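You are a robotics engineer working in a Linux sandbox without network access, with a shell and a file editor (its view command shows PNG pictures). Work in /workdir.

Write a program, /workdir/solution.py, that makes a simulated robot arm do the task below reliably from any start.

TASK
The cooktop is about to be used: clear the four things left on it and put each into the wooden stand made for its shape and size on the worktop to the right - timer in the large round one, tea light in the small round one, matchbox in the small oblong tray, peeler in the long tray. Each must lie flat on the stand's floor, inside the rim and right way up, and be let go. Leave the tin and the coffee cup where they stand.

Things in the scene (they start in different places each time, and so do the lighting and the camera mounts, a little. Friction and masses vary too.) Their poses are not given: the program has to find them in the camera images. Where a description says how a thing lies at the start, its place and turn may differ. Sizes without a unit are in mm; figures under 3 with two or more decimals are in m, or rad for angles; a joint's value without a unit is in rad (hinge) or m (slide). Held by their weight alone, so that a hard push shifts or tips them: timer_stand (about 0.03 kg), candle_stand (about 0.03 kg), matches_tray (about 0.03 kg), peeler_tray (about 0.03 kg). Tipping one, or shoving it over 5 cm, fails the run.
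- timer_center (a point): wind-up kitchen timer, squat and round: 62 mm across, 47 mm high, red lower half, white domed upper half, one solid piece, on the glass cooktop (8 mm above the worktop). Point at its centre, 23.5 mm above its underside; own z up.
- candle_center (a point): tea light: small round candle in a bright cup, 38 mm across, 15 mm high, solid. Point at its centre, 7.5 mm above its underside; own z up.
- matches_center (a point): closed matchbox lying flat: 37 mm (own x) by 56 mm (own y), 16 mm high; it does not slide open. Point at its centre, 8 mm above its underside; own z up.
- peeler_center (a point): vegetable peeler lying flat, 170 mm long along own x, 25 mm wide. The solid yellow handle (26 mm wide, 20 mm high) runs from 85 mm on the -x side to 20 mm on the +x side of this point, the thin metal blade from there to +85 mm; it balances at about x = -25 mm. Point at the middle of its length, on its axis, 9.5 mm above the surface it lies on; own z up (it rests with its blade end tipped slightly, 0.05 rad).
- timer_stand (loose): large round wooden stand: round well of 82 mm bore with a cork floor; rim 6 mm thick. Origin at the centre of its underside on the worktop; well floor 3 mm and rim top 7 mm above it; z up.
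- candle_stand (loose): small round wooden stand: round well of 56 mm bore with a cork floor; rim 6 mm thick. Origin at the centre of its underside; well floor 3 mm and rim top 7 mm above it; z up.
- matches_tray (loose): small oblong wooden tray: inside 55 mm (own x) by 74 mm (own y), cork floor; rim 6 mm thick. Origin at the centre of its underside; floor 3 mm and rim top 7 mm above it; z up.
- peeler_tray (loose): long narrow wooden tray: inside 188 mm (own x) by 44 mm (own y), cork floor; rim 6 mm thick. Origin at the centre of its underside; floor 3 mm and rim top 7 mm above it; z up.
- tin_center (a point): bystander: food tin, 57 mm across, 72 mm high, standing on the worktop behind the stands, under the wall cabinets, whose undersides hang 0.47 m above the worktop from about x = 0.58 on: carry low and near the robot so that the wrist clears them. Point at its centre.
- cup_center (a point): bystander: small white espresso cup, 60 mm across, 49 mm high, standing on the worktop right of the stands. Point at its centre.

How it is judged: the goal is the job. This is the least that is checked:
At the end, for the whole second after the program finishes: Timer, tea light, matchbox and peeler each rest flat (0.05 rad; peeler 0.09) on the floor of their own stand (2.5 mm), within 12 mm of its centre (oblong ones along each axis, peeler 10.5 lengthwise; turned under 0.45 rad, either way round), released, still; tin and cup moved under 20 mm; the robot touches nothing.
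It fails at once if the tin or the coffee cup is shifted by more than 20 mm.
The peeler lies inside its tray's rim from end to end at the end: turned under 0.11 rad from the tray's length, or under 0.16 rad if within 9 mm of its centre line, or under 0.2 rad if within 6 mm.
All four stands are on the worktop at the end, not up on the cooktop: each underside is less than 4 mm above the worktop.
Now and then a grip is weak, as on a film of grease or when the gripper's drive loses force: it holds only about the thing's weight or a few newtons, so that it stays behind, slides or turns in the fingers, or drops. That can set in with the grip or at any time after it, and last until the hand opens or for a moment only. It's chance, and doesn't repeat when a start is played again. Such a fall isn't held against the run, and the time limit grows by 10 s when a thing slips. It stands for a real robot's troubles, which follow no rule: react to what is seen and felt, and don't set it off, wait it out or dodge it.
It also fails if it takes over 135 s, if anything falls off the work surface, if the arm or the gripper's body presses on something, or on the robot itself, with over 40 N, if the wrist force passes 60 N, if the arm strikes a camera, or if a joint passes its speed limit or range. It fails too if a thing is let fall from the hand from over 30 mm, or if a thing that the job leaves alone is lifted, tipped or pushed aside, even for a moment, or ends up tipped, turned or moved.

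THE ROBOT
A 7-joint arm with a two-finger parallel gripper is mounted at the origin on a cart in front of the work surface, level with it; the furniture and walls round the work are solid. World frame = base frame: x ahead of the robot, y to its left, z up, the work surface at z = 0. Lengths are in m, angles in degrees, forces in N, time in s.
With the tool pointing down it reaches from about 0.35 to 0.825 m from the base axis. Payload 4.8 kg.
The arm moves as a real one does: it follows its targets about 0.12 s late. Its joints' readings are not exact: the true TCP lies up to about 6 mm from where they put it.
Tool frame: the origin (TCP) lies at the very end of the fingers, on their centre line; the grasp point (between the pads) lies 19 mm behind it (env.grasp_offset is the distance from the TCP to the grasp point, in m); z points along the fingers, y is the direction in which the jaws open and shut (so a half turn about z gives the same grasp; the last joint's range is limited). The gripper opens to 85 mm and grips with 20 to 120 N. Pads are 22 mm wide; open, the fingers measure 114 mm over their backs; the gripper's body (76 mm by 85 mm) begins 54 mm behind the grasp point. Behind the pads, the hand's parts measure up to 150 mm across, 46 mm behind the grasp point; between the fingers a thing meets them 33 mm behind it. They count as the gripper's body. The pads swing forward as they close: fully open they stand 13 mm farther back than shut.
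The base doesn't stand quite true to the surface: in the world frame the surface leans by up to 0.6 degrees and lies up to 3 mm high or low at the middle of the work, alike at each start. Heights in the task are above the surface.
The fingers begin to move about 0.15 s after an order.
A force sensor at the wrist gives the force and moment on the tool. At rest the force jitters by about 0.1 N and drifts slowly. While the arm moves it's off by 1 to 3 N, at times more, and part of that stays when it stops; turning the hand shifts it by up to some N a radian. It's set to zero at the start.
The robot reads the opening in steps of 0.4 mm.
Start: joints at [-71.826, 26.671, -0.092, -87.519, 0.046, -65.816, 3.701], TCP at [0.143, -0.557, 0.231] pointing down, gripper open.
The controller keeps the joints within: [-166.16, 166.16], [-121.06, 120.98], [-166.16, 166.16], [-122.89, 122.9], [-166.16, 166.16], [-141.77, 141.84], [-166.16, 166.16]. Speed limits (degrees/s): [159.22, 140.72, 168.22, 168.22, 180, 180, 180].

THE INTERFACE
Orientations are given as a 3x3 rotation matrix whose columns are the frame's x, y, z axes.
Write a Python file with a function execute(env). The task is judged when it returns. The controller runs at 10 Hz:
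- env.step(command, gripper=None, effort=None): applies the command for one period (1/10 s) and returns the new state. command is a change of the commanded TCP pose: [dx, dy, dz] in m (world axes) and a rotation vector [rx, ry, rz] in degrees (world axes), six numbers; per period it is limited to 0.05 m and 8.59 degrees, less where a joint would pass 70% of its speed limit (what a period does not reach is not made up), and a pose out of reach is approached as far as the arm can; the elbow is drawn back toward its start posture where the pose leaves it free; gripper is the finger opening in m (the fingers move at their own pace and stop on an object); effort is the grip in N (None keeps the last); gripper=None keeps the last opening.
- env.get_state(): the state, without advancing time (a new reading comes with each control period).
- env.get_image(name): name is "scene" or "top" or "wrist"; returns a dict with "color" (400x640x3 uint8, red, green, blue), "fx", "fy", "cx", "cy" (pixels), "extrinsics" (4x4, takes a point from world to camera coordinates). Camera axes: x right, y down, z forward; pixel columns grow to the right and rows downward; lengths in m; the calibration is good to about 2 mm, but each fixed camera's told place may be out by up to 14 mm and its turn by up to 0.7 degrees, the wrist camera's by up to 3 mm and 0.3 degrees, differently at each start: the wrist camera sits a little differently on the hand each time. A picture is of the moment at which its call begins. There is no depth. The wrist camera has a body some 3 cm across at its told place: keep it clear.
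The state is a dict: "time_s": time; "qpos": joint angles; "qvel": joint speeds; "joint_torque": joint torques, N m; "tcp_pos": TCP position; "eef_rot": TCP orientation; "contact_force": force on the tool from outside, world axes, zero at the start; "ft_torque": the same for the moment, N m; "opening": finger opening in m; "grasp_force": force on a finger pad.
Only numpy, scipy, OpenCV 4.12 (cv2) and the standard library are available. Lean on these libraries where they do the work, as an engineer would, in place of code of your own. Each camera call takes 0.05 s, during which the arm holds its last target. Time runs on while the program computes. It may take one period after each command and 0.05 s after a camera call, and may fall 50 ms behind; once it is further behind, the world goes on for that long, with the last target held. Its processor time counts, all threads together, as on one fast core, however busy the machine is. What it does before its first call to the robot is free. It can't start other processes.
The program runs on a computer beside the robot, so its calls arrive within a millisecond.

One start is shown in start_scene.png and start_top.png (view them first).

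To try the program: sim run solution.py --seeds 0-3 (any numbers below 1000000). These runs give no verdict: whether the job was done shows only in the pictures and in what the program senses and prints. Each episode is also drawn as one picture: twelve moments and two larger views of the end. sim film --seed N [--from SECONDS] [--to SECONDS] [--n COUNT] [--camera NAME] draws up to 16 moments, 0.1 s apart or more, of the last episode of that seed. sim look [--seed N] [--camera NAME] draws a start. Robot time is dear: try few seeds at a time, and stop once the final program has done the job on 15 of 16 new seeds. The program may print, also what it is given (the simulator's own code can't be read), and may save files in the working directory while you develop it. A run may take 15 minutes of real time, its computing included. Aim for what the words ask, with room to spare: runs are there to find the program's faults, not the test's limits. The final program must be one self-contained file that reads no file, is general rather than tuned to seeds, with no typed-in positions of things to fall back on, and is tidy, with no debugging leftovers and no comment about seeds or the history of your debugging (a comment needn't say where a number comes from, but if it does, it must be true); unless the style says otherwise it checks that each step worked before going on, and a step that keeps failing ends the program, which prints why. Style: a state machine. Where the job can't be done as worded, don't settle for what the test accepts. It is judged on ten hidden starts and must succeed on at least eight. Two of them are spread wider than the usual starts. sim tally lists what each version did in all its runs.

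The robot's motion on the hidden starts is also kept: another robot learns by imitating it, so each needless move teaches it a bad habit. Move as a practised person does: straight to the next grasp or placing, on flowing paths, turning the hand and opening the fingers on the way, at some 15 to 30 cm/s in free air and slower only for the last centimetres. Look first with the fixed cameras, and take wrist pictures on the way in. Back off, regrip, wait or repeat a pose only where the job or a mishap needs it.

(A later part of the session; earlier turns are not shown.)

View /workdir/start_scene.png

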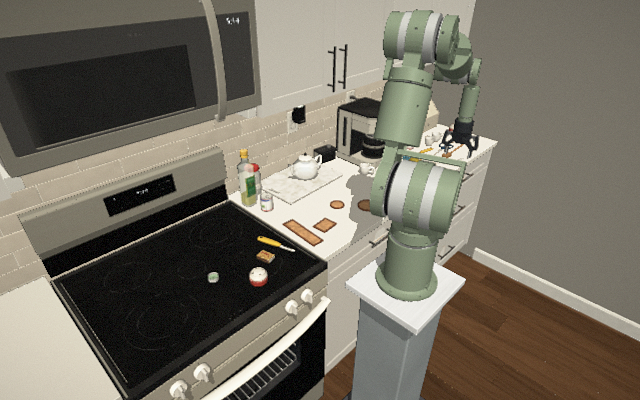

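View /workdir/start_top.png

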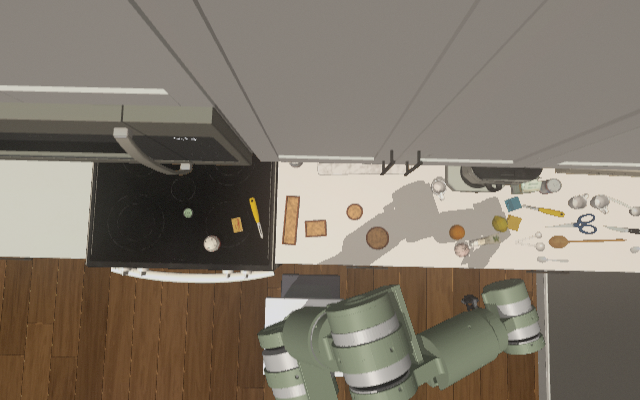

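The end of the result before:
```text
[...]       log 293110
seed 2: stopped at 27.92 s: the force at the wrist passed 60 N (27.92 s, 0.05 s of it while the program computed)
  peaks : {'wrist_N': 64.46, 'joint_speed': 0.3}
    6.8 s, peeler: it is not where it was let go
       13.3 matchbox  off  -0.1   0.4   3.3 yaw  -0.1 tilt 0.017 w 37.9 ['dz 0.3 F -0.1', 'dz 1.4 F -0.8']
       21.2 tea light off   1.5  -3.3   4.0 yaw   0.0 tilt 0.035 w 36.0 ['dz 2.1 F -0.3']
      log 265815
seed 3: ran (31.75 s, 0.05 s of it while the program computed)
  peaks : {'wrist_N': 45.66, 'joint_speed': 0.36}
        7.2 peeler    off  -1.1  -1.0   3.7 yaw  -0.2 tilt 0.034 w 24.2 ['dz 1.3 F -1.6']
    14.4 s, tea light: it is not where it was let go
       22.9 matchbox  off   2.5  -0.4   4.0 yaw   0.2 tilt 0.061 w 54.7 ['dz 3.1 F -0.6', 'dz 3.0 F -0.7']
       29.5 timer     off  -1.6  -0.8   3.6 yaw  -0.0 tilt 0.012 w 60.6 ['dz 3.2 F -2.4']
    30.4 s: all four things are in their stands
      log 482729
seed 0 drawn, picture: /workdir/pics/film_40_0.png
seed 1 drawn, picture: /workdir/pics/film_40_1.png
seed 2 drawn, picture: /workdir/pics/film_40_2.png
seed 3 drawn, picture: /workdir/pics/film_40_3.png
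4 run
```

```bash
cd /workdir; cat > dev/peaks.py <<'E'
import pickle,sys,numpy as np
for k in sys.argv[1:]:
    L=pickle.load(open('/workdir/data/run/%s.pkl'%k,'rb'));print(k,[(round(s['time_s'],1),s['phase'],int(np.linalg.norm(s['contact_force']))) for s in L['steps'] if np.linalg.norm(s['contact_force'])>8])
E
python3 dev/peaks.py 309891 293110 265815 482729; python3 dev/show.py 265815 21.5 28 sf | tail -62;  python3 dev/show.py 265815 5.9 7.8 sf;python3 dev/show.py 293110 21 23.3 sf; python3 dev/show.py 265815 5.5 8 i; cp pics/a.png pics/b.png;  python3 dev/show.py 293110 18 23.3 i
```

View /workdir/pics/a.png

View /workdir/pics/b.png

```text
309891 [(4.8, 'grip', 12), (9.9, 'grip', 34), (10.1, 'grip', 44), (10.2, 'carry', 24), (26.9, 'carry', 8)]
293110 [(12.3, 'grip', 14), (12.4, 'grip', 18), (12.6, 'carry', 19), (22.0, 'release', 19), (25.5, 'grip', 19), (25.6, 'grip', 19), (25.8, 'carry', 17), (29.6, 'release', 37)]
265815 [(4.8, 'grip', 39), (6.6, 'release', 35), (16.8, 'grip', 12), (16.9, 'grip', 12), (17.1, 'carry', 12), (25.2, 'grip', 9), (27.9, 'carry', 66)]
482729 [(4.7, 'grip', 20), (14.2, 'release', 49), (18.4, 'grip', 14), (18.5, 'grip', 13), (18.6, 'carry', 12), (27.1, 'grip', 12), (29.3, 'release', 46)]
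23.40 reach    [430.4 100.8  57.4] yaw 24 err [ -3.3 -35.3  -1.6] F [0.  1.8 0.3] op 84.1/84 gf 0.0
        23.40 fit timer            [418.5 243.    4.8] d [ 0.2 -0.6  0.5 -0.6 -0.9  0. ] seen 0.46 sup 1.00 sig [0.3 0.5 0.9]
23.55 reach    [429.2 128.2  61.4] yaw 26 err [ -7.4 -30.2  -5.2] F [-0.1 -0.2 -0.4] op 84.1/84 gf 0.0
23.65 reach    [427.4 156.   64.4] yaw 28 err [ -6.3 -37.   -5.3] F [ 0.8 -0.1  0. ] op 84.1/84 gf 0.0
        23.65 fit timer            [420.  242.1   7.4] d [ 1.5 -0.9  2.6 -2.1  0.3 -0.3] seen 1.00 sup 0.92 sig [0.2 0.2 0.4]
23.80 reach    [426.1 183.3  67.1] yaw 30 err [ -5.3 -30.8  -3.3] F [ 0.2 -0.3  1.4] op 84.1/84 gf 0.0
23.90 reach    [423.8 209.1  67.1] yaw 30 err [ -3.5 -35.2   0.3] F [-1.   0.2  0.7] op 84.1/84 gf 0.0
        23.90 fit timer            [420.4 242.9   7.4] d [ 0.4  0.8  0.1 -0.3  1.3 -0.1] seen 1.00 sup 0.83 sig [0.2 0.2 0.5]
24.05 reach    [421.9 229.1  65. ] yaw 30 err [ -1.9 -23.4   5.3] F [-0.2 -0.2  0.2] op 84.1/84 gf 0.0
24.15 reach    [420.5 241.5  60.6] yaw 30 err [ -2.  -20.4   8. ] F [-0.2  0.8  0.1] op 84.1/84 gf 0.0
        24.15 fit timer            [420.2 242.7   6.7] d [-0.1 -0.2 -0.7 -1.2  0.5 -0.1] seen 1.00 sup 0.85 sig [0.2 0.2 0.5]
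24.30 reach    [420.3 242.8  47.7] yaw 30 err [-3.1 -5.9 13.3] F [-1.3  0.5  0.4] op 84.1/84 gf 0.0
24.40 reach    [420.2 242.7  34.9] yaw 30 err [-1.3 -3.1 15.1] F [-0.3  0.4  0.2] op 84.1/84 gf 0.0
        24.40 fit timer            [420.3 242.4   6.5] d [ 0.1 -0.2 -0.2 -0.1 -0.2  0.1] seen 1.00 sup 0.96 sig [0.2 0.2 0.3]
24.55 reach    [420.3 242.6  25.7] yaw 30 err [-1.5 -3.4  5.7] F [-0.  -0.1  0.4] op 84.1/84 gf 0.0
24.65 reach    [420.3 242.5  19.2] yaw 30 err [-0.9 -2.1  4.1] F [ 0.3 -0.2 -0.3] op 84.1/84 gf 0.0
24.75 reach    [420.3 242.5  15.5] yaw 30 err [-0.1 -0.9  2.7] F [-0.8  0.7 -0.6] op 84.1/84 gf 0.0
24.85 reach    [420.3 242.5  13.2] yaw 30 err [ 0.7 -0.8  2. ] F [-0.3  0.6 -0. ] op 84.1/84 gf 0.0
24.95 grip     [420.3 242.5  13.2] yaw 30 err [ 0.9 -0.9  0.4] F [ 0.   0.7 -0.1] op 84.1/0 gf 0.0
25.05 grip     [420.3 242.5  13.2] yaw 30 err [ 0.5 -1.1 -0.1] F [-0.3  0.4 -0.2] op 78.6/0 gf 0.0
25.15 grip     [420.3 242.5  13.2] yaw 30 err [ 0.2 -1.2 -0. ] F [-0.8  1.7  1.6] op 64.5/0 gf 1.1
25.25 grip     [420.3 242.5  13.2] yaw 30 err [ 0.1 -1.4  0.1] F [1.6 2.3 9.5] op 61.0/0 gf 19.4
25.35 grip     [420.3 242.5  13.2] yaw 30 err [-0.2 -1.6  0.1] F [1.1 1.6 7.5] op 61.0/0 gf 20.7
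        25.35 fit timer            [420.5 240.9   6.8] d [-0.4 -0.4  0.3  0.4 -1.9  0. ] seen 0.58 sup 0.93 sig [0.2 0.2 0.3]
25.50 carry    [420.3 242.5  16.6] yaw 30 err [-0.8 -2.1 -3.7] F [-0.5  0.8 -0.2] op 61.4/0 gf 9.8
25.60 carry    [421.1 239.5  24.5] yaw 30 err [ -2.6  -0.3 -11.2] F [-0.3  0.7 -0.8] op 61.4/0 gf 9.5
25.70 carry    [424.6 226.2  28.1] yaw 29 err [ -7.9   9.4 -11.3] F [-1.5  1.  -0.5] op 61.4/0 gf 8.8
25.80 carry    [429.8 206.1  30.1] yaw 27 err [-7.3 21.6 -6.2] F [-1.5  2.4 -0.4] op 61.4/0 gf 6.5
25.90 carry    [436.6 180.2  30.4] yaw 24 err [-6.  28.7 -0.6] F [-0.2  0.8 -1.3] op 59.4/0 gf 32.1
        25.90 fit timer            [431.  209.   23.2] d [-0.   0.  -0.  -0.1 -0.  -0. ] seen 0.56 sup 0.56 sig [0.1 0.1 0.1]
        25.90 fit timer            [429.7 207.7  22.1] d [-1.3 -1.3 -1.1 -7.5 15.9 -0.1] seen 0.56 sup 0.74 sig [0.4 0.3 0.7]
26.05 carry    [443.6 153.2  31. ] yaw 21 err [-5.5 23.1  1.1] F [-1.3  1.6 -1.1] op 59.4/0 gf 32.1
26.15 carry    [450.6 126.3  34.2] yaw 18 err [-7.1 28.5 -2.1] F [-1.3  1.4 -2.2] op 59.4/0 gf 32.1
26.25 carry    [457.5  99.9  40.4] yaw 14 err [-9.1 27.5 -7.1] F [-1.   0.1 -1.3] op 59.4/0 gf 32.1
26.35 carry    [464.5  73.3  45.6] yaw 10 err [-14.5  25.1  -9.4] F [-0.3  0.8 -2.1] op 59.4/0 gf 32.1
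26.45 carry    [471.5  46.4  47.7] yaw 6 err [-15.9  25.4  -6.6] F [-0.4  0.2 -1.5] op 59.4/0 gf 32.2
        26.45 fit timer            [455.9  71.7  34.5] d [ 0.  0. -0. -0. -0.  0.] seen 0.56 sup 0.33 sig [0.1 0.1 0.1]
        26.45 fit timer            [454.3  71.1  35.1] d [-1.6 -0.5  0.6 -7.  33.3  0.1] seen 0.52 sup 0.72 sig [0.4 0.3 0.7]
26.60 carry    [479.7  19.1  48.5] yaw 1 err [-12.6  20.9  -1.2] F [-0.4  1.2 -1.3] op 59.4/0 gf 32.2
26.70 carry    [487.1  -8.   48.5] yaw -3 err [-13.1  27.7   1.2] F [-0.5  2.  -1.9] op 59.4/0 gf 32.2
26.80 carry    [494.3 -35.1  47.8] yaw -7 err [-12.2  28.6   2.8] F [-0.4 -0.1  0.1] op 59.4/0 gf 32.2
26.90 carry    [501.4 -62.   45.1] yaw -10 err [-12.1  27.9   4.3] F [ 0.1  0.1 -1.7] op 59.4/0 gf 32.2
27.00 carry    [508.3 -88.4  39.3] yaw -14 err [-12.   27.4   7.2] F [-1.5  1.4 -1.9] op 59.4/0 gf 32.2
        27.00 fit timer            [494.9 -61.2  40.6] d [-0. -0.  0. -0. -0.  0.] seen 0.52 sup 0.68 sig [0.1 0.1 0.1]
        27.00 fit timer            [495.3 -61.3  41.4] d [  0.4  -0.1   0.8  -5.3 -24.5   0.1] seen 0.50 sup 0.67 sig [1.  0.3 2.1]
        27.00 fit timer stand      [ 536.9 -206.7   -4.8] d [-0.  -3.3  1.1 -0.3 -0.1  0. ] seen 0.47 sup 0.62 sig [0.3 0.6 1.2]
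27.15 carry    [ 515.1 -114.6   32.2] yaw -16 err [-11.2  20.9   7. ] F [ 0.2  1.1 -1.6] op 59.4/0 gf 32.2
27.25 carry    [ 522.1 -141.3   27.8] yaw -19 err [-13.7  25.9   6.8] F [ 0.3  1.6 -2.7] op 59.4/0 gf 32.2
        27.25 fit timer            [ 506.9 -115.4   28.6] d [-0. -0.  0.  0. -0. -0.] seen 0.52 sup 0.60 sig [0.1 0.1 0.1]
        27.25 fit timer            [ 507.7 -115.7   29.5] d [  0.8  -0.3   0.9 -15.9 -57.8   0.2] seen 0.52 sup 0.80 sig [0.6 0.3 0.6]
        27.25 fit timer stand      [ 537.1 -206.4   -3.3] d [ 0.1 -2.9  2.5 -2.5 -1.1 -0. ] seen 0.93 sup 0.83 sig [0.1 0.2 0.4]
27.40 carry    [ 528.4 -167.1   28.1] yaw -20 err [-12.7  18.6   0.7] F [-0.8  0.5 -1.2] op 59.4/0 gf 32.2
27.50 carry    [ 533.  -185.3   27. ] yaw -20 err [-12.9  19.4   0.3] F [ 0.4  0.9 -1.3] op 59.4/0 gf 32.2
        27.50 fit timer            [ 518.6 -165.8   21.5] d [-0.1  0.   0.  -0.  -0.1 -0. ] seen 0.52 sup 0.56 sig [0.1 0.1 0.1]
        27.50 fit timer            [ 519.2 -166.2   21.7] d [  0.6  -0.4   0.3 -24.8 -69.2  -0.2] seen 0.50 sup 0.67 sig [0.4 0.3 0.7]
        27.50 fit timer stand      [ 536.9 -205.4   -3.8] d [-0.2  1.  -0.4 -0.1  0.2 -0. ] seen 0.70 sup 0.91 sig [0.1 0.2 0.5]
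27.65 carry    [ 536.1 -197.2   24.6] yaw -20 err [-8.   7.5  2.8] F [-0.7 -0.7 -1.1] op 59.4/0 gf 32.2
27.75 carry    [ 538.1 -204.9   20.6] yaw -20 err [-5.4  6.6  5.1] F [-0.2  0.9 -0.8] op 59.4/0 gf 32.2
        27.75 fit timer            [ 531.3 -198.2   19.7] d [-0.  -0.   0.  -0.  -0.1 -0. ] seen 0.52 sup 0.48 sig [0.1 0.1 0.1]
        27.75 fit timer            [ 532.1 -198.5   23.9] d [  0.8  -0.3   4.3  -5.5 -13.2   0.1] seen 0.46 sup 0.68 sig [0.8 0.3 2.5]
        27.75 fit timer stand      [ 536.8 -204.8   -4.2] d [-0.1  0.6 -0.4  0.1  0.4 -0.1] seen 0.55 sup 1.00 sig [0.2 0.1 0.6]
27.90 carry    [ 538.2 -205.1   13.9] yaw -20 err [-1.8 -1.1  5.7] F [-4.9 13.4 64.5] op 59.4/0 gf 48.8
 5.90 carry    [459.1  13.9  25.2] yaw 9 err [ 3.8 19.   4.8] F [-0.1 -0.6 -0.8] op 24.2/0 gf 21.8
        5.90 fit peeler           [437.1  29.5  23.1] d [ 0.   0.  -0.  -0.   0.1  0.1] seen 0.41 sup 0.88 sig [0.1 0.1 0.1]
        5.90 fit peeler           [436.   29.   21.4] d [-1.1 -0.5 -1.6 -5.6 46.7 -8.2] seen 0.41 sup 1.00 sig [0.5 0.5 1.6]
        5.90 fit peeler stand     [433.8  -1.7  -5. ] d [-0.1  0.7 -0.   0.4 -0.3  0.1] seen 0.32 sup 0.98 sig [0.2 0.5 1.2]
 6.05 carry    [459.6   4.5  22. ] yaw 9 err [ 6.3 11.1  7.9] F [-1.   0.5  0.1] op 24.2/0 gf 21.8
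 6.15 carry    [459.6   2.5  15.5] yaw 9 err [ 7.3  7.2 11.9] F [ 0.2  1.1 -0.4] op 24.2/0 gf 21.8
        6.15 fit peeler           [441.2   5.5  20.3] d [-0.  0. -0. -0.  0. -0.] seen 0.41 sup 1.00 sig [0.1 0.1 0.1]
        6.15 fit peeler           [440.3   5.1  18.8] d [-0.9 -0.4 -1.5 -5.1 35.4 -5.8] seen 0.41 sup 1.00 sig [0.6 0.4 1.6]
        6.15 fit peeler stand     [433.6  -0.3  -3.6] d [-0.2  1.4  1.4  0.7 -0.7 -0.1] seen 0.42 sup 0.94 sig [0.2 0.3 0.9]
 6.30 carry    [459.5   3.5  11.3] yaw 9 err [ 2.5 -0.4  6.4] F [ 0.4 -0.2 -1.1] op 24.2/0 gf 21.8
 6.40 carry    [459.5   3.8   8.7] yaw 9 err [ 0.2 -2.8  3. ] F [-0.5  0.  -1.2] op 24.2/0 gf 21.8
 6.50 set_down [459.5   3.8   8.7] yaw 9 err [-2.1 -2.6 -0.7] F [-0.3 -0.1 -0.1] op 24.2/0 gf 21.9
 6.60 release  [459.5   3.8   8.7] yaw 9 err [-2.2 -2.5 -1. ] F [ 7.4 -0.1 34.5] op 24.2/40 gf 25.7
 6.70 release  [459.5   3.8   8.7] yaw 9 err [-3.2 -2.1 -1. ] F [1.1 0.4 0.4] op 30.1/40 gf 0.0
 6.80 release  [459.5   3.8   8.7] yaw 9 err [-4.1 -1.7 -0.8] F [ 0.6  0.6 -0.2] op 40.3/40 gf 0.0
        6.80 fit peeler           [441.2   7.4  -0.9] d [-0.1  2.  -0.3 -6.4  1.6  3.8] seen 0.59 sup 0.18 sig [0.5 0.9 1.5]
        6.80 fit peeler stand     [433.1   0.4  -3.2] d [-0.5  0.6  0.4  0.2 -0.1  0.5] seen 0.47 sup 0.87 sig [0.2 0.2 0.7]
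 6.95 search   [455.3   2.1   7.9] yaw 9 err [1.4 0.5 0.7] F [-0.1  0.6  0.1] op 40.3/47 gf 0.0
 7.05 search   [455.3   2.1   7.9] yaw 9 err [3.8 1.  1.2] F [-0.2  0.6  0.3] op 45.7/47 gf 0.0
 7.15 search   [455.3   2.1  11.2] yaw 9 err [ 4.2  1.1 -1.7] F [0.2 0.5 0.2] op 46.9/47 gf 0.0
 7.25 search   [455.3   2.1  20.3] yaw 9 err [ 1.7  0.9 -9.8] F [-0.7  0.3 -0.2] op 46.9/47 gf 0.0
 7.35 search   [455.3   2.1  32.6] yaw 9 err [ -0.6   0.8 -16.7] F [-1.1  1.  -1.1] op 46.9/47 gf 0.0
 7.45 search   [455.3   2.1  45. ] yaw 9 err [  0.6   0.9 -16.4] F [-0.2  0.  -0.6] op 46.9/47 gf 0.0
 7.55 search   [455.3   2.1  54.1] yaw 9 err [ 4.3  1.2 -9.2] F [0.2 0.3 0.6] op 46.9/47 gf 0.0
 7.65 search   [455.3   2.1  57.4] yaw 9 err [7.7 1.5 0.8] F [-0.1  0.1  0.7] op 46.9/47 gf 0.0
        7.65 fit peeler           [429.8  -3.4  -0.4] d [  2.4   1.9   4.3   4.6  52.6 -14.5] seen 0.86 sup 0.97 sig [0.5 0.5 0.8]
        7.65 fit peeler           [429.8  -3.4  -0.4] d [  2.4   2.    4.3   8.2  52.9 -14.9] seen 0.86 sup 0.99 sig [0.5 0.5 0.8]
        7.65 fit peeler stand     [433.   -0.1  -2.7] d [-0.1 -0.5  0.5  0.1 -0.2  1.5] seen 0.62 sup 0.91 sig [0.2 0.2 1. ]
        7.65 fit matchbox stand   [ 434.  -117.8   -5.5] d [ 0.9 -5.1  1.9 -0.5  0.5  4.8] seen 0.49 sup 0.85 sig [0.5 1.3 1.7]
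 7.80 reach    [454.7   5.6  57.4] yaw 9 err [ 8.4 -1.4  6.2] F [-0.2  0.4  0.3] op 46.9/59 gf 0.0
21.03 carry    [417.   79.2  26.3] yaw 10 err [-4.1 28.4  2.9] F [ 0.5  2.7 -0.6] op 36.4/0 gf 20.1
        21.03 fit tea light        [413.  107.4  24. ] d [-0.1 -0.   0.1  0.  -0.1  0. ] seen 0.69 sup 0.97 sig [0.1 0.1 0.1]
        21.03 fit tea light        [413.2 107.4  24.1] d [  0.   -0.    0.2   6.2 -31.2  -0.1] seen 0.69 sup 0.97 sig [0.5 0.2 0.7]
        21.03 fit tea light stand  [425.   40.9  -4.2] d [-0.5  0.5 -0.2 -0.6  0.6 -0.1] seen 0.67 sup 1.00 sig [0.2 0.5 0.8]
21.18 carry    [420.4  62.   24.5] yaw 10 err [-0.8 16.8  4.5] F [ 0.2  2.6 -1.5] op 36.4/0 gf 20.1
21.28 carry    [423.   49.7  22.2] yaw 10 err [-0.1 14.   6.2] F [ 1.1  2.4 -0.9] op 36.4/0 gf 20.1
        21.28 fit tea light        [423.   63.5  23.2] d [-0.1 -0.   0.  -0.  -0.1 -0. ] seen 0.69 sup 0.94 sig [0.1 0.1 0.1]
        21.28 fit tea light        [423.1  63.5  23.3] d [ -0.    0.    0.2   3.7 -25.   -0.1] seen 0.69 sup 0.97 sig [0.5 0.2 0.6]
        21.28 fit tea light stand  [424.6  41.5  -4.3] d [-0.4  0.5 -0.1 -0.   0.1 -0. ] seen 0.51 sup 1.00 sig [0.2 0.3 0.9]
21.43 carry    [424.4  42.2  18.2] yaw 10 err [1.1 5.1 7.1] F [0.8 1.6 0.2] op 36.4/0 gf 20.1
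21.53 carry    [424.5  41.6  11.8] yaw 10 err [2.2 1.8 9.2] F [0.4 2.3 0.5] op 36.4/0 gf 20.1
        21.53 fit tea light        [426.9  43.2  15.8] d [-0.1 -0.   0.   0.  -0.   0. ] seen 0.69 sup 0.97 sig [0.1 0.1 0.1]
        21.53 fit tea light        [426.7  43.1  15.7] d [-0.3 -0.1 -0.1 -0.   2.  -0. ] seen 0.69 sup 1.00 sig [0.4 0.2 0.6]
        21.53 fit tea light stand  [424.5  41.8  -4. ] d [-0.1  0.3  0.2  0.1 -0.1  0. ] seen 0.48 sup 0.96 sig [0.2 0.2 0.7]
21.68 carry    [424.4  41.9   7.4] yaw 10 err [-0.2 -0.7  4.6] F [0.7 2.  0.2] op 36.4/0 gf 20.0
21.78 carry    [424.4  42.    5.4] yaw 10 err [-1.  -0.9  2.2] F [ 1.1  2.2 -0.3] op 36.4/0 gf 20.1
21.88 set_down [424.4  42.    5.4] yaw 10 err [-1.3 -0.4 -0.1] F [-0.7  1.2  5.9] op 36.4/0 gf 20.7
21.98 release  [424.4  42.    5.4] yaw 10 err [-1.2 -0.5 -0.2] F [-3.8  5.3 18.9] op 36.4/52 gf 21.6
22.08 release  [424.4  42.    5.4] yaw 10 err [-0.8 -0.5 -0.3] F [0.9 2.3 0.4] op 42.2/52 gf 0.0
22.18 release  [424.4  42.    5.4] yaw 10 err [-0.7 -0.5 -0.3] F [0.4 2.3 0.3] op 52.4/52 gf 0.0
        22.18 fit tea light        [427.7  42.9  -3. ] d [ 0.8 -0.3 -2.  11.6 10.1  0. ] seen 1.00 sup 0.46 sig [0.5 0.3 0.8]
        22.18 fit tea light stand  [424.5  41.8  -4.1] d [ 0.   0.  -0.  -0.2 -0.4  0.1] seen 0.74 sup 0.93 sig [0.2 0.2 0.4]
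22.33 search   [424.4  42.    5.4] yaw 10 err [-0.6 -0.7 -0.3] F [0.4 2.2 0.3] op 52.4/60 gf 0.0
22.43 search   [424.4  42.    5.4] yaw 10 err [-0.7 -0.9 -0.3] F [0.4 2.1 0.3] op 58.3/60 gf 0.0
22.53 search   [424.4  42.    8.4] yaw 10 err [-0.6 -0.6 -3.3] F [0.3 2.2 0.2] op 59.8/60 gf 0.0
22.63 search   [424.4  42.   16.7] yaw 10 err [-0.2 -0.2 -9.7] F [ 0.6  1.8 -0.1] op 59.8/60 gf 0.0
22.73 search   [424.4  42.   28. ] yaw 10 err [ -3.3   0.3 -14.7] F [ 0.7  1.4 -0.5] op 59.8/60 gf 0.0
22.83 search   [424.4  42.   39.2] yaw 10 err [ -5.1  -0.9 -14.5] F [0.8 2.5 0.2] op 59.8/60 gf 0.0
22.93 search   [424.4  42.   47.5] yaw 10 err [-4.1 -1.5 -9.3] F [0.7 2.5 1.1] op 59.8/60 gf 0.0
23.03 search   [424.4  42.   50.5] yaw 10 err [ 0.3 -0.  -1.2] F [0.7 2.6 0.6] op 59.8/60 gf 0.0
        23.03 fit tea light        [422.9  40.9  -1.7] d [ 1.2  0.9  1.8 44.3  4.5  9. ] seen 1.00 sup 0.98 sig [0.4 0.3 0.7]
        23.03 fit tea light        [422.9  40.9  -1.7] d [ 1.2  0.9  1.9 45.   3.8  5.3] seen 1.00 sup 0.96 sig [0.4 0.3 0.7]
        23.03 fit tea light        [422.9  41.   -1.6] d [ 1.2  1.   1.9 45.7  1.1  4.8] seen 1.00 sup 0.96 sig [0.4 0.3 0.7]
        23.03 fit tea light        [422.9  40.9  -1.6] d [ 1.2  1.   1.9 44.8  4.   6.3] seen 1.00 sup 0.98 sig [0.4 0.3 0.7]
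        23.03 fit peeler stand     [492.8 -52.   -3.3] d [ 0.2 -0.2  0.1 -0.3  0.  -2.1] seen 0.42 sup 0.91 sig [1.2 0.8 1.1]
        23.03 fit tea light stand  [424.4  41.7  -4.4] d [-0.1 -0.1 -0.3 -0.1 -0.2  0.1] seen 0.90 sup 0.99 sig [0.2 0.1 0.5]
23.24 reach    [424.9  44.7  52.1] yaw 10 err [ 0.9 -1.8  1.8] F [0.7 1.9 0.1] op 59.8/84 gf 0.0
```

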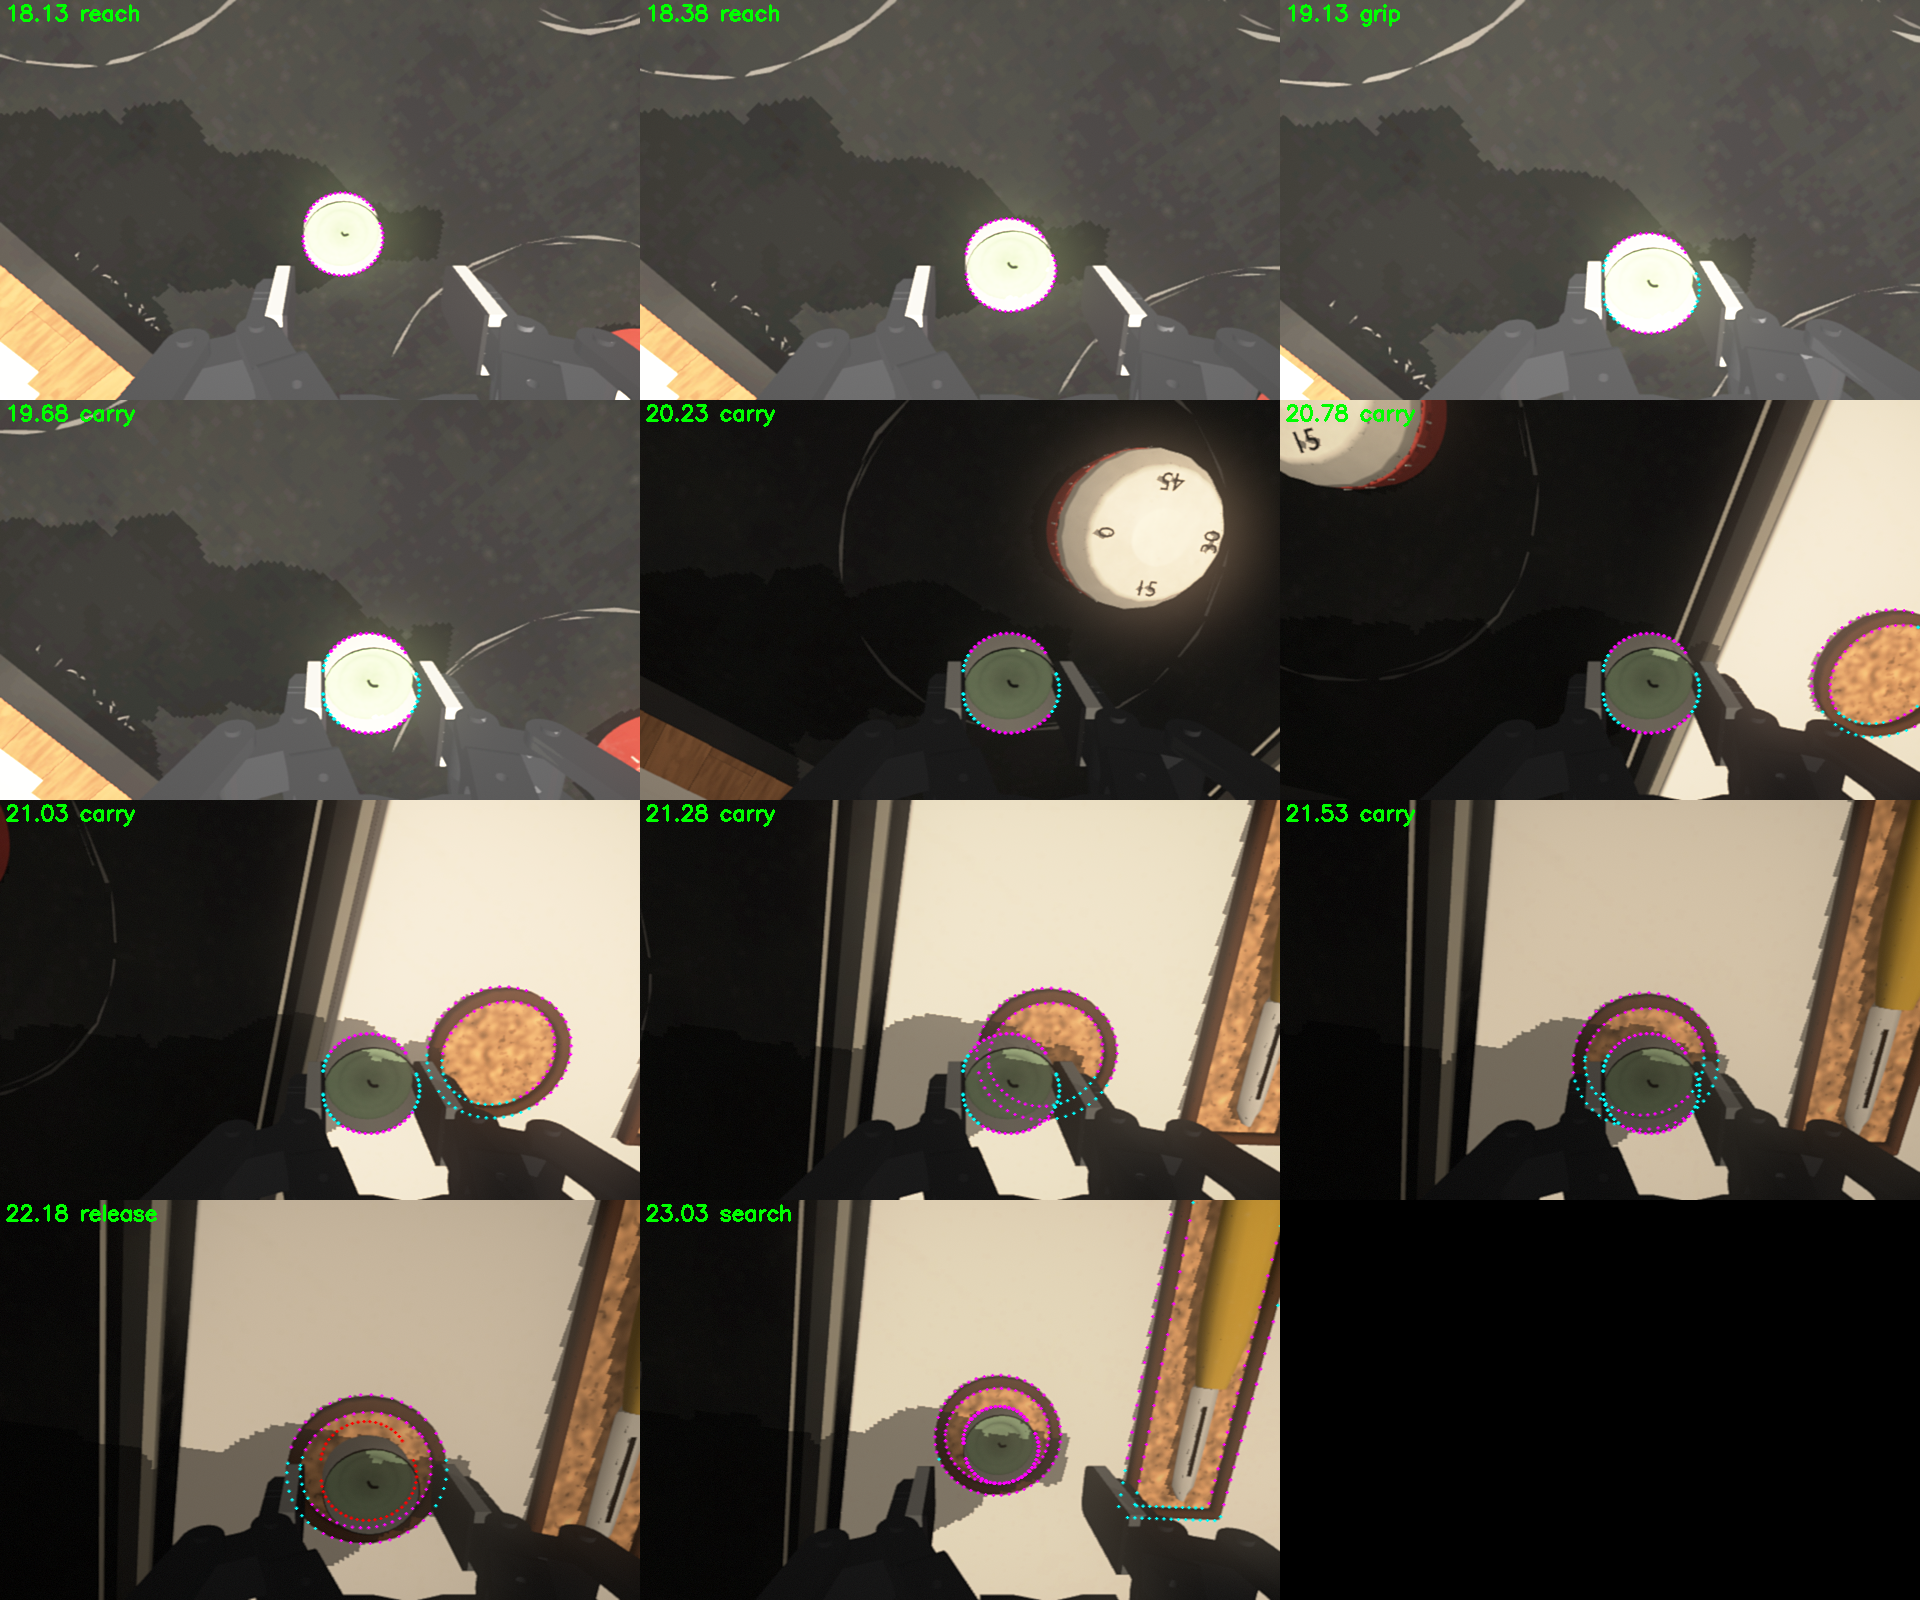

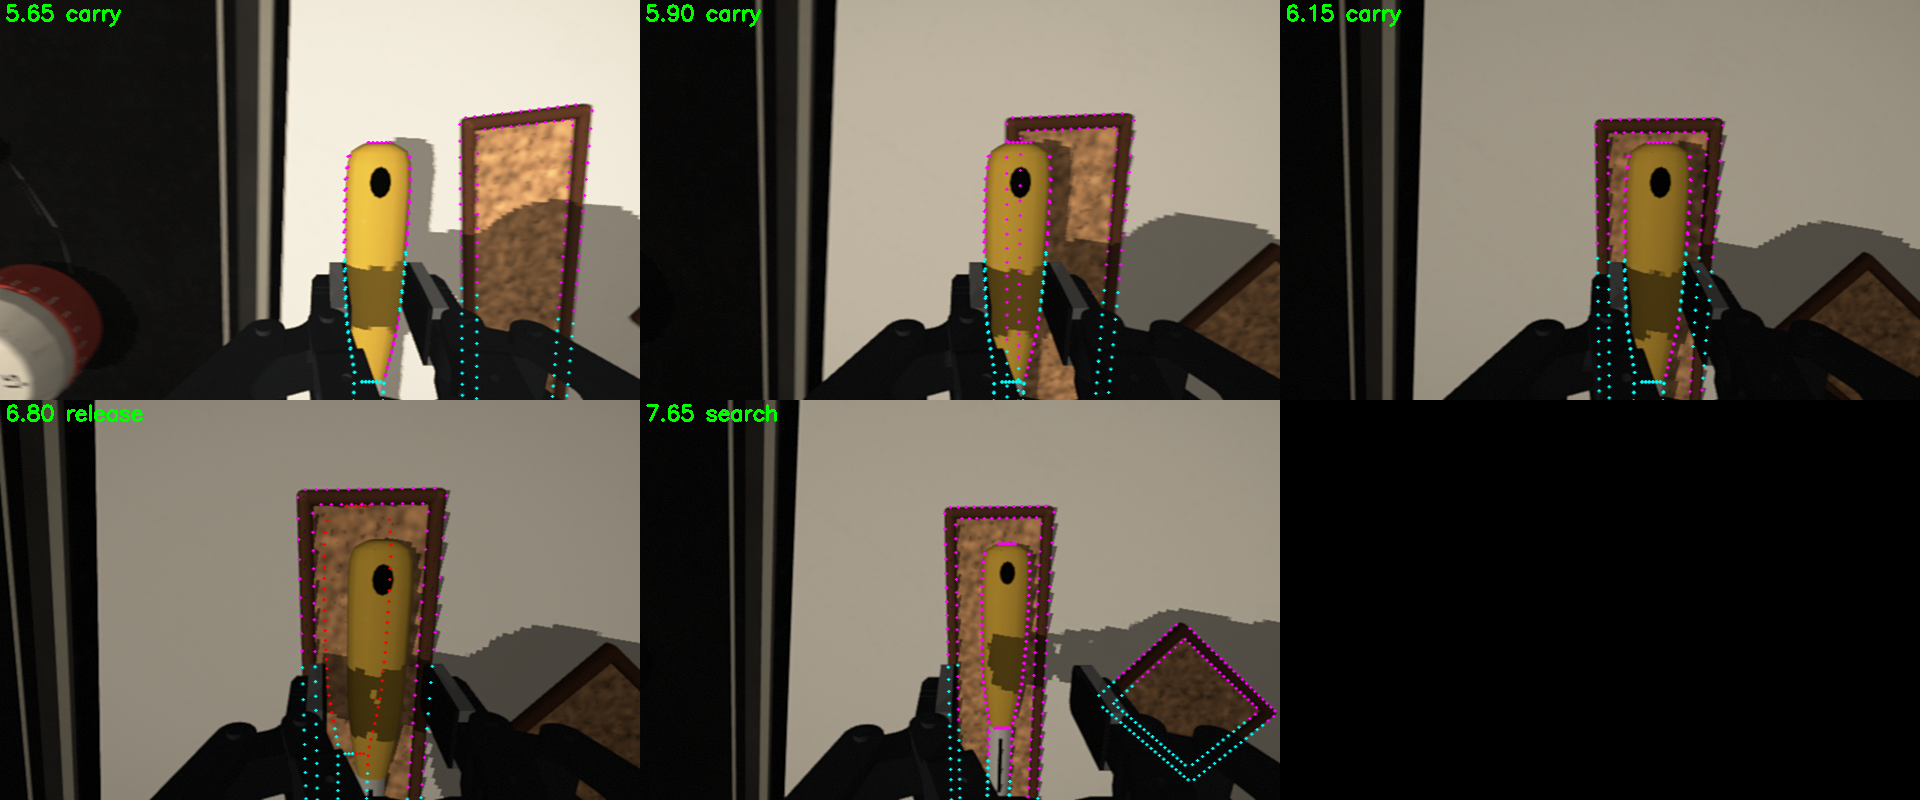

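```bash
cd /workdir; python3 dev/show.py 265815 24.3 28 i; python3 dev/show.py 309891 9.3 10.5 sf;python3 dev/show.py 309891 26.3 27.5 s; python3 dev/show.py 482729 13.6 14.5 sf; python3 dev/show.py 482729 26.8 29.5 s
```

View /workdir/pics/a.png

```text
 9.35 reach    [352.4 397.7  17.5] yaw -6 err [ 0.6 -1.9  8.6] F [-1.7 -1.  -0.7] op 46.9/47 gf 0.0
 9.45 reach    [352.3 397.7  12.7] yaw -6 err [ 0.8 -0.4  5.6] F [-2.5 -0.9  0.1] op 46.9/47 gf 0.0
 9.55 reach    [352.3 397.7  10.5] yaw -6 err [0.9 1.5 3.5] F [-2.3 -1.  -0.6] op 46.9/47 gf 0.0
 9.65 grip     [352.3 397.7  10.5] yaw -6 err [1.1 3.1 2.2] F [-2.2 -1.2  0.1] op 46.9/0 gf 0.0
 9.75 grip     [352.3 397.7  10.5] yaw -6 err [0.4 2.4 1.5] F [-2.5 -1.4 -0.2] op 41.1/0 gf 0.0
 9.85 grip     [352.3 397.7  10.5] yaw -6 err [-0.1  0.8  0.8] F [-2.2 -1.   0.4] op 26.2/0 gf 0.2
 9.95 grip     [352.3 397.7  10.5] yaw -6 err [-0.1  0.7  0.8] F [-7.2  0.3 34. ] op 24.2/0 gf 24.6
10.05 grip     [352.3 397.7  10.5] yaw -6 err [-0.1  0.7  0.7] F [-9.8 -1.7 43.4] op 24.2/0 gf 25.7
        10.05 fit peeler           [377.4 396.1   5.7] d [ 0.2  0.2 -0.   0.5 -1.5 -2.6] seen 0.59 sup 0.94 sig [0.3 0.2 0.5]
10.20 carry    [352.3 397.7  14. ] yaw -6 err [ 0.   0.7 -2.7] F [-7.3 -1.3 23.3] op 24.2/0 gf 23.4
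10.30 carry    [352.3 397.7  24.3] yaw -6 err [  0.4   1.  -11.6] F [-1.5 -0.5 -1.1] op 24.2/0 gf 20.5
10.40 carry    [352.3 397.7  41.5] yaw -6 err [ -2.2  -2.1 -21.9] F [-2.8 -0.5 -1.8] op 24.2/0 gf 20.5
10.50 carry    [352.3 397.7  59.8] yaw -6 err [ -4.2  -4.  -25.2] F [-2.3 -1.4 -0.6] op 24.2/0 gf 20.5
26.35 grip     [461.2 315.2  14.7] yaw -10 err [-0.5 -1.8  0.9] F [-2.3 -1.  -0.5] op 84.1/0 gf 0.0
26.45 grip     [461.2 315.2  14.7] yaw -10 err [-0.3 -1.2  0.8] F [-2.5 -1.2 -0.2] op 78.6/0 gf 0.0
26.55 grip     [461.2 315.2  14.7] yaw -10 err [ 0.5 -0.4  1.5] F [-2.4 -0.8 -0.2] op 64.5/0 gf 0.0
26.65 grip     [461.2 315.2  14.7] yaw -10 err [ 1.  -0.1  2. ] F [-3.4 -1.4  2.1] op 61.8/0 gf 21.2
26.75 grip     [461.2 315.2  14.7] yaw -10 err [ 1. -0.  2.] F [-1.4 -1.3  4.9] op 61.4/0 gf 22.5
26.90 carry    [461.2 315.2  18.3] yaw -10 err [ 1.2  0.1 -1.7] F [-4.1 -2.4  7.5] op 61.4/0 gf 22.5
27.00 carry    [461.5 312.6  26.9] yaw -10 err [  0.6   2.4 -10. ] F [-2.5 -0.4 -1.4] op 61.4/0 gf 22.1
27.10 carry    [462.6 298.5  30.9] yaw -10 err [-1.9 13.9 -9.8] F [-2.3 -0.2 -2.2] op 61.4/0 gf 22.1
27.20 carry    [464.1 277.   32.9] yaw -11 err [ 1.4 28.6 -3.5] F [-2.8  1.1 -0.4] op 61.4/0 gf 22.1
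27.30 carry    [465.5 249.1  33.2] yaw -12 err [ 0.5 33.2  1.7] F [-2.  -0.6 -2.5] op 61.4/0 gf 22.1
27.45 carry    [466.4 220.2  33.2] yaw -13 err [ 1.3 26.1  4.5] F [-2.  -0.2 -0. ] op 61.4/0 gf 22.1
13.65 carry    [531.9 -18.6  23.6] yaw -0 err [ 1.1 11.1  3. ] F [-0.  -0.3 -0.7] op 35.6/0 gf 20.0
13.75 carry    [530.9 -27.4  19.7] yaw -0 err [1.8 8.9 6.1] F [-1.5 -1.   0.4] op 35.6/0 gf 20.0
        13.75 fit tea light        [532.  -19.1  20. ] d [-0.1  0.   0.  -0.  -0.  -0. ] seen 0.62 sup 1.00 sig [0.1 0.1 0.1]
        13.75 fit tea light        [532.3 -18.9  20.7] d [  0.3   0.2   0.8  -0.  -19.3   0. ] seen 0.62 sup 1.00 sig [0.5 0.2 0.7]
        13.75 fit tea light stand  [530.  -28.2  -3.9] d [-0.1  0.6 -0.1  0.1  0.4 -0.1] seen 0.49 sup 1.00 sig [0.3 0.2 0.9]
13.90 carry    [530.8 -27.9  13. ] yaw -0 err [ 2.  -1.4 10.5] F [-0.9 -0.8 -0.5] op 35.6/0 gf 20.0
14.00 carry    [530.7 -27.7   8.4] yaw -0 err [ 2.3 -1.   9.6] F [-0.8  0.3 -0.1] op 35.6/0 gf 20.0
        14.00 fit tea light        [532.2 -29.3  12.3] d [-0.1 -0.   0.   0.  -0.   0. ] seen 0.62 sup 1.00 sig [0.1 0.1 0.1]
        14.00 fit tea light        [531.9 -29.4  12.1] d [-0.4 -0.1 -0.2  0.3 33.7 -0. ] seen 0.62 sup 1.00 sig [0.4 0.2 0.6]
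        14.00 fit tea light stand  [529.9 -28.   -3.9] d [-0.   0.2 -0.  -0.   0.3 -0. ] seen 0.47 sup 1.00 sig [0.2 0.2 0.7]
14.15 carry    [530.7 -27.6   6.2] yaw -0 err [-0.8  0.5  1.9] F [-1.6 -0.1 -0.6] op 35.6/0 gf 20.0
14.25 release  [530.7 -27.6   6.2] yaw -0 err [-1.5  0.6 -0.9] F [-3.2  2.3 49. ] op 35.6/52 gf 24.9
14.35 release  [530.7 -27.6   6.2] yaw -0 err [-1.2  0.4 -1.1] F [ 0.5 -0.3  0.3] op 41.8/52 gf 0.0
14.45 release  [530.7 -27.6   6.2] yaw -0 err [-1.   0.6 -1.2] F [-0.5 -0.3 -0.5] op 51.6/52 gf 0.0
        14.45 fit tea light        [533.  -28.4  -1.3] d [  0.7   0.9  -0.4 -18.8  -6.1  -0. ] seen 1.00 sup 0.25 sig [0.8 0.3 1.1]
        14.45 fit tea light stand  [529.9 -28.   -4. ] d [ 0.   0.  -0.1  0.2  0.1 -0.1] seen 0.66 sup 0.95 sig [0.2 0.2 0.4]
26.80 grip     [439.5 311.1  14. ] yaw 40 err [2.4 0.  1.7] F [-0.5 -0.7 -0.6] op 84.1/0 gf 0.0
26.90 grip     [439.5 311.1  14. ] yaw 40 err [2.  0.5 1.7] F [-0.7 -0.6 -0.4] op 78.6/0 gf 0.0
27.00 grip     [439.5 311.1  14. ] yaw 40 err [1.6 0.5 1.8] F [-0.4 -0.6 -0.4] op 64.5/0 gf 0.0
27.10 grip     [439.5 311.1  14. ] yaw 40 err [1.5 0.4 1.9] F [ 1.7  2.6 12.3] op 60.6/0 gf 18.7
27.20 grip     [439.5 311.1  14. ] yaw 40 err [1.2 0.2 2. ] F [1.1 1.  7.1] op 60.6/0 gf 19.9
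27.35 carry    [439.5 311.1  17.3] yaw 40 err [ 0.9 -0.  -1.2] F [ 0.1 -0.2  2.1] op 60.6/0 gf 21.1
27.45 carry    [439.6 309.3  25.9] yaw 40 err [ 0.1  1.1 -9.5] F [-0.3  0.3 -2.5] op 60.6/0 gf 21.9
27.55 carry    [439.8 296.8  29.9] yaw 39 err [-1.7 10.9 -9.5] F [-0.9  0.2 -3.1] op 60.6/0 gf 22.0
27.65 carry    [440.2 277.2  32.1] yaw 37 err [-1.  23.3 -4.8] F [-0.4  0.9 -1.6] op 60.6/0 gf 22.0
27.75 carry    [440.6 251.2  32.6] yaw 34 err [-2.2 28.7  0.2] F [-2.1 -0.  -0.5] op 60.6/0 gf 22.0
27.90 carry    [441.1 223.2  32.6] yaw 30 err [-0.4 23.1  3.5] F [-0.1  1.3 -2.3] op 60.6/0 gf 22.0
28.00 carry    [441.6 195.3  32.6] yaw 26 err [ 0.3 29.8  2.3] F [-0.2  0.5 -2.5] op 60.6/0 gf 22.0
28.10 carry    [442.2 167.3  32.6] yaw 21 err [-0.8 29.3  0.3] F [ 0.1 -0.6 -2.7] op 60.6/0 gf 22.0
28.20 carry    [442.7 139.3  32.6] yaw 17 err [-1.7 28.1 -0.4] F [-0.4 -1.3 -2.7] op 60.6/0 gf 22.0
28.30 carry    [443.2 111.4  32. ] yaw 14 err [-1.7 28.2  0.4] F [-1.8 -0.3 -1.6] op 60.6/0 gf 22.0
28.45 carry    [444.1  85.3  30.6] yaw 11 err [-1.9 20.6  1.9] F [-0.1  0.9 -1.7] op 60.6/0 gf 22.0
28.55 carry    [444.6  65.9  29.2] yaw 10 err [-1.5 20.7  2.1] F [-0.1  0.2 -2.2] op 60.6/0 gf 22.0
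28.70 carry    [444.5  52.8  26.8] yaw 10 err [-0.8  9.6  3.2] F [-0.6  0.6 -2.2] op 60.6/0 gf 22.0
28.80 carry    [444.6  43.8  23.2] yaw 10 err [0.8 7.9 6. ] F [-0.8  0.1 -0.9] op 60.6/0 gf 22.0
28.95 carry    [444.5  42.9  16.9] yaw 10 err [ 1.9 -1.3  9.4] F [-0.6 -1.3 -1.3] op 60.6/0 gf 22.0
29.05 carry    [444.4  43.   12. ] yaw 10 err [ 2.  -1.   8.9] F [-0.4 -0.1 -1.3] op 60.6/0 gf 22.0
29.20 carry    [444.4  43.2   9.5] yaw 10 err [-1.  -0.3  2. ] F [-1.  -0.3 -2.4] op 60.6/0 gf 22.0
29.30 release  [444.4  43.2   9.5] yaw 10 err [-1.5 -0.6 -0.6] F [-2.9  3.7 46.2] op 60.6/77 gf 26.0
29.40 release  [444.4  43.2   9.5] yaw 10 err [-1.1 -0.7 -0.7] F [0.4 0.3 1.4] op 66.5/77 gf 0.0
29.50 release  [444.4  43.2   9.5] yaw 10 err [-1.  -0.7 -0.8] F [-0.5  0.1 -0.1] op 76.6/77 gf 0.0
```

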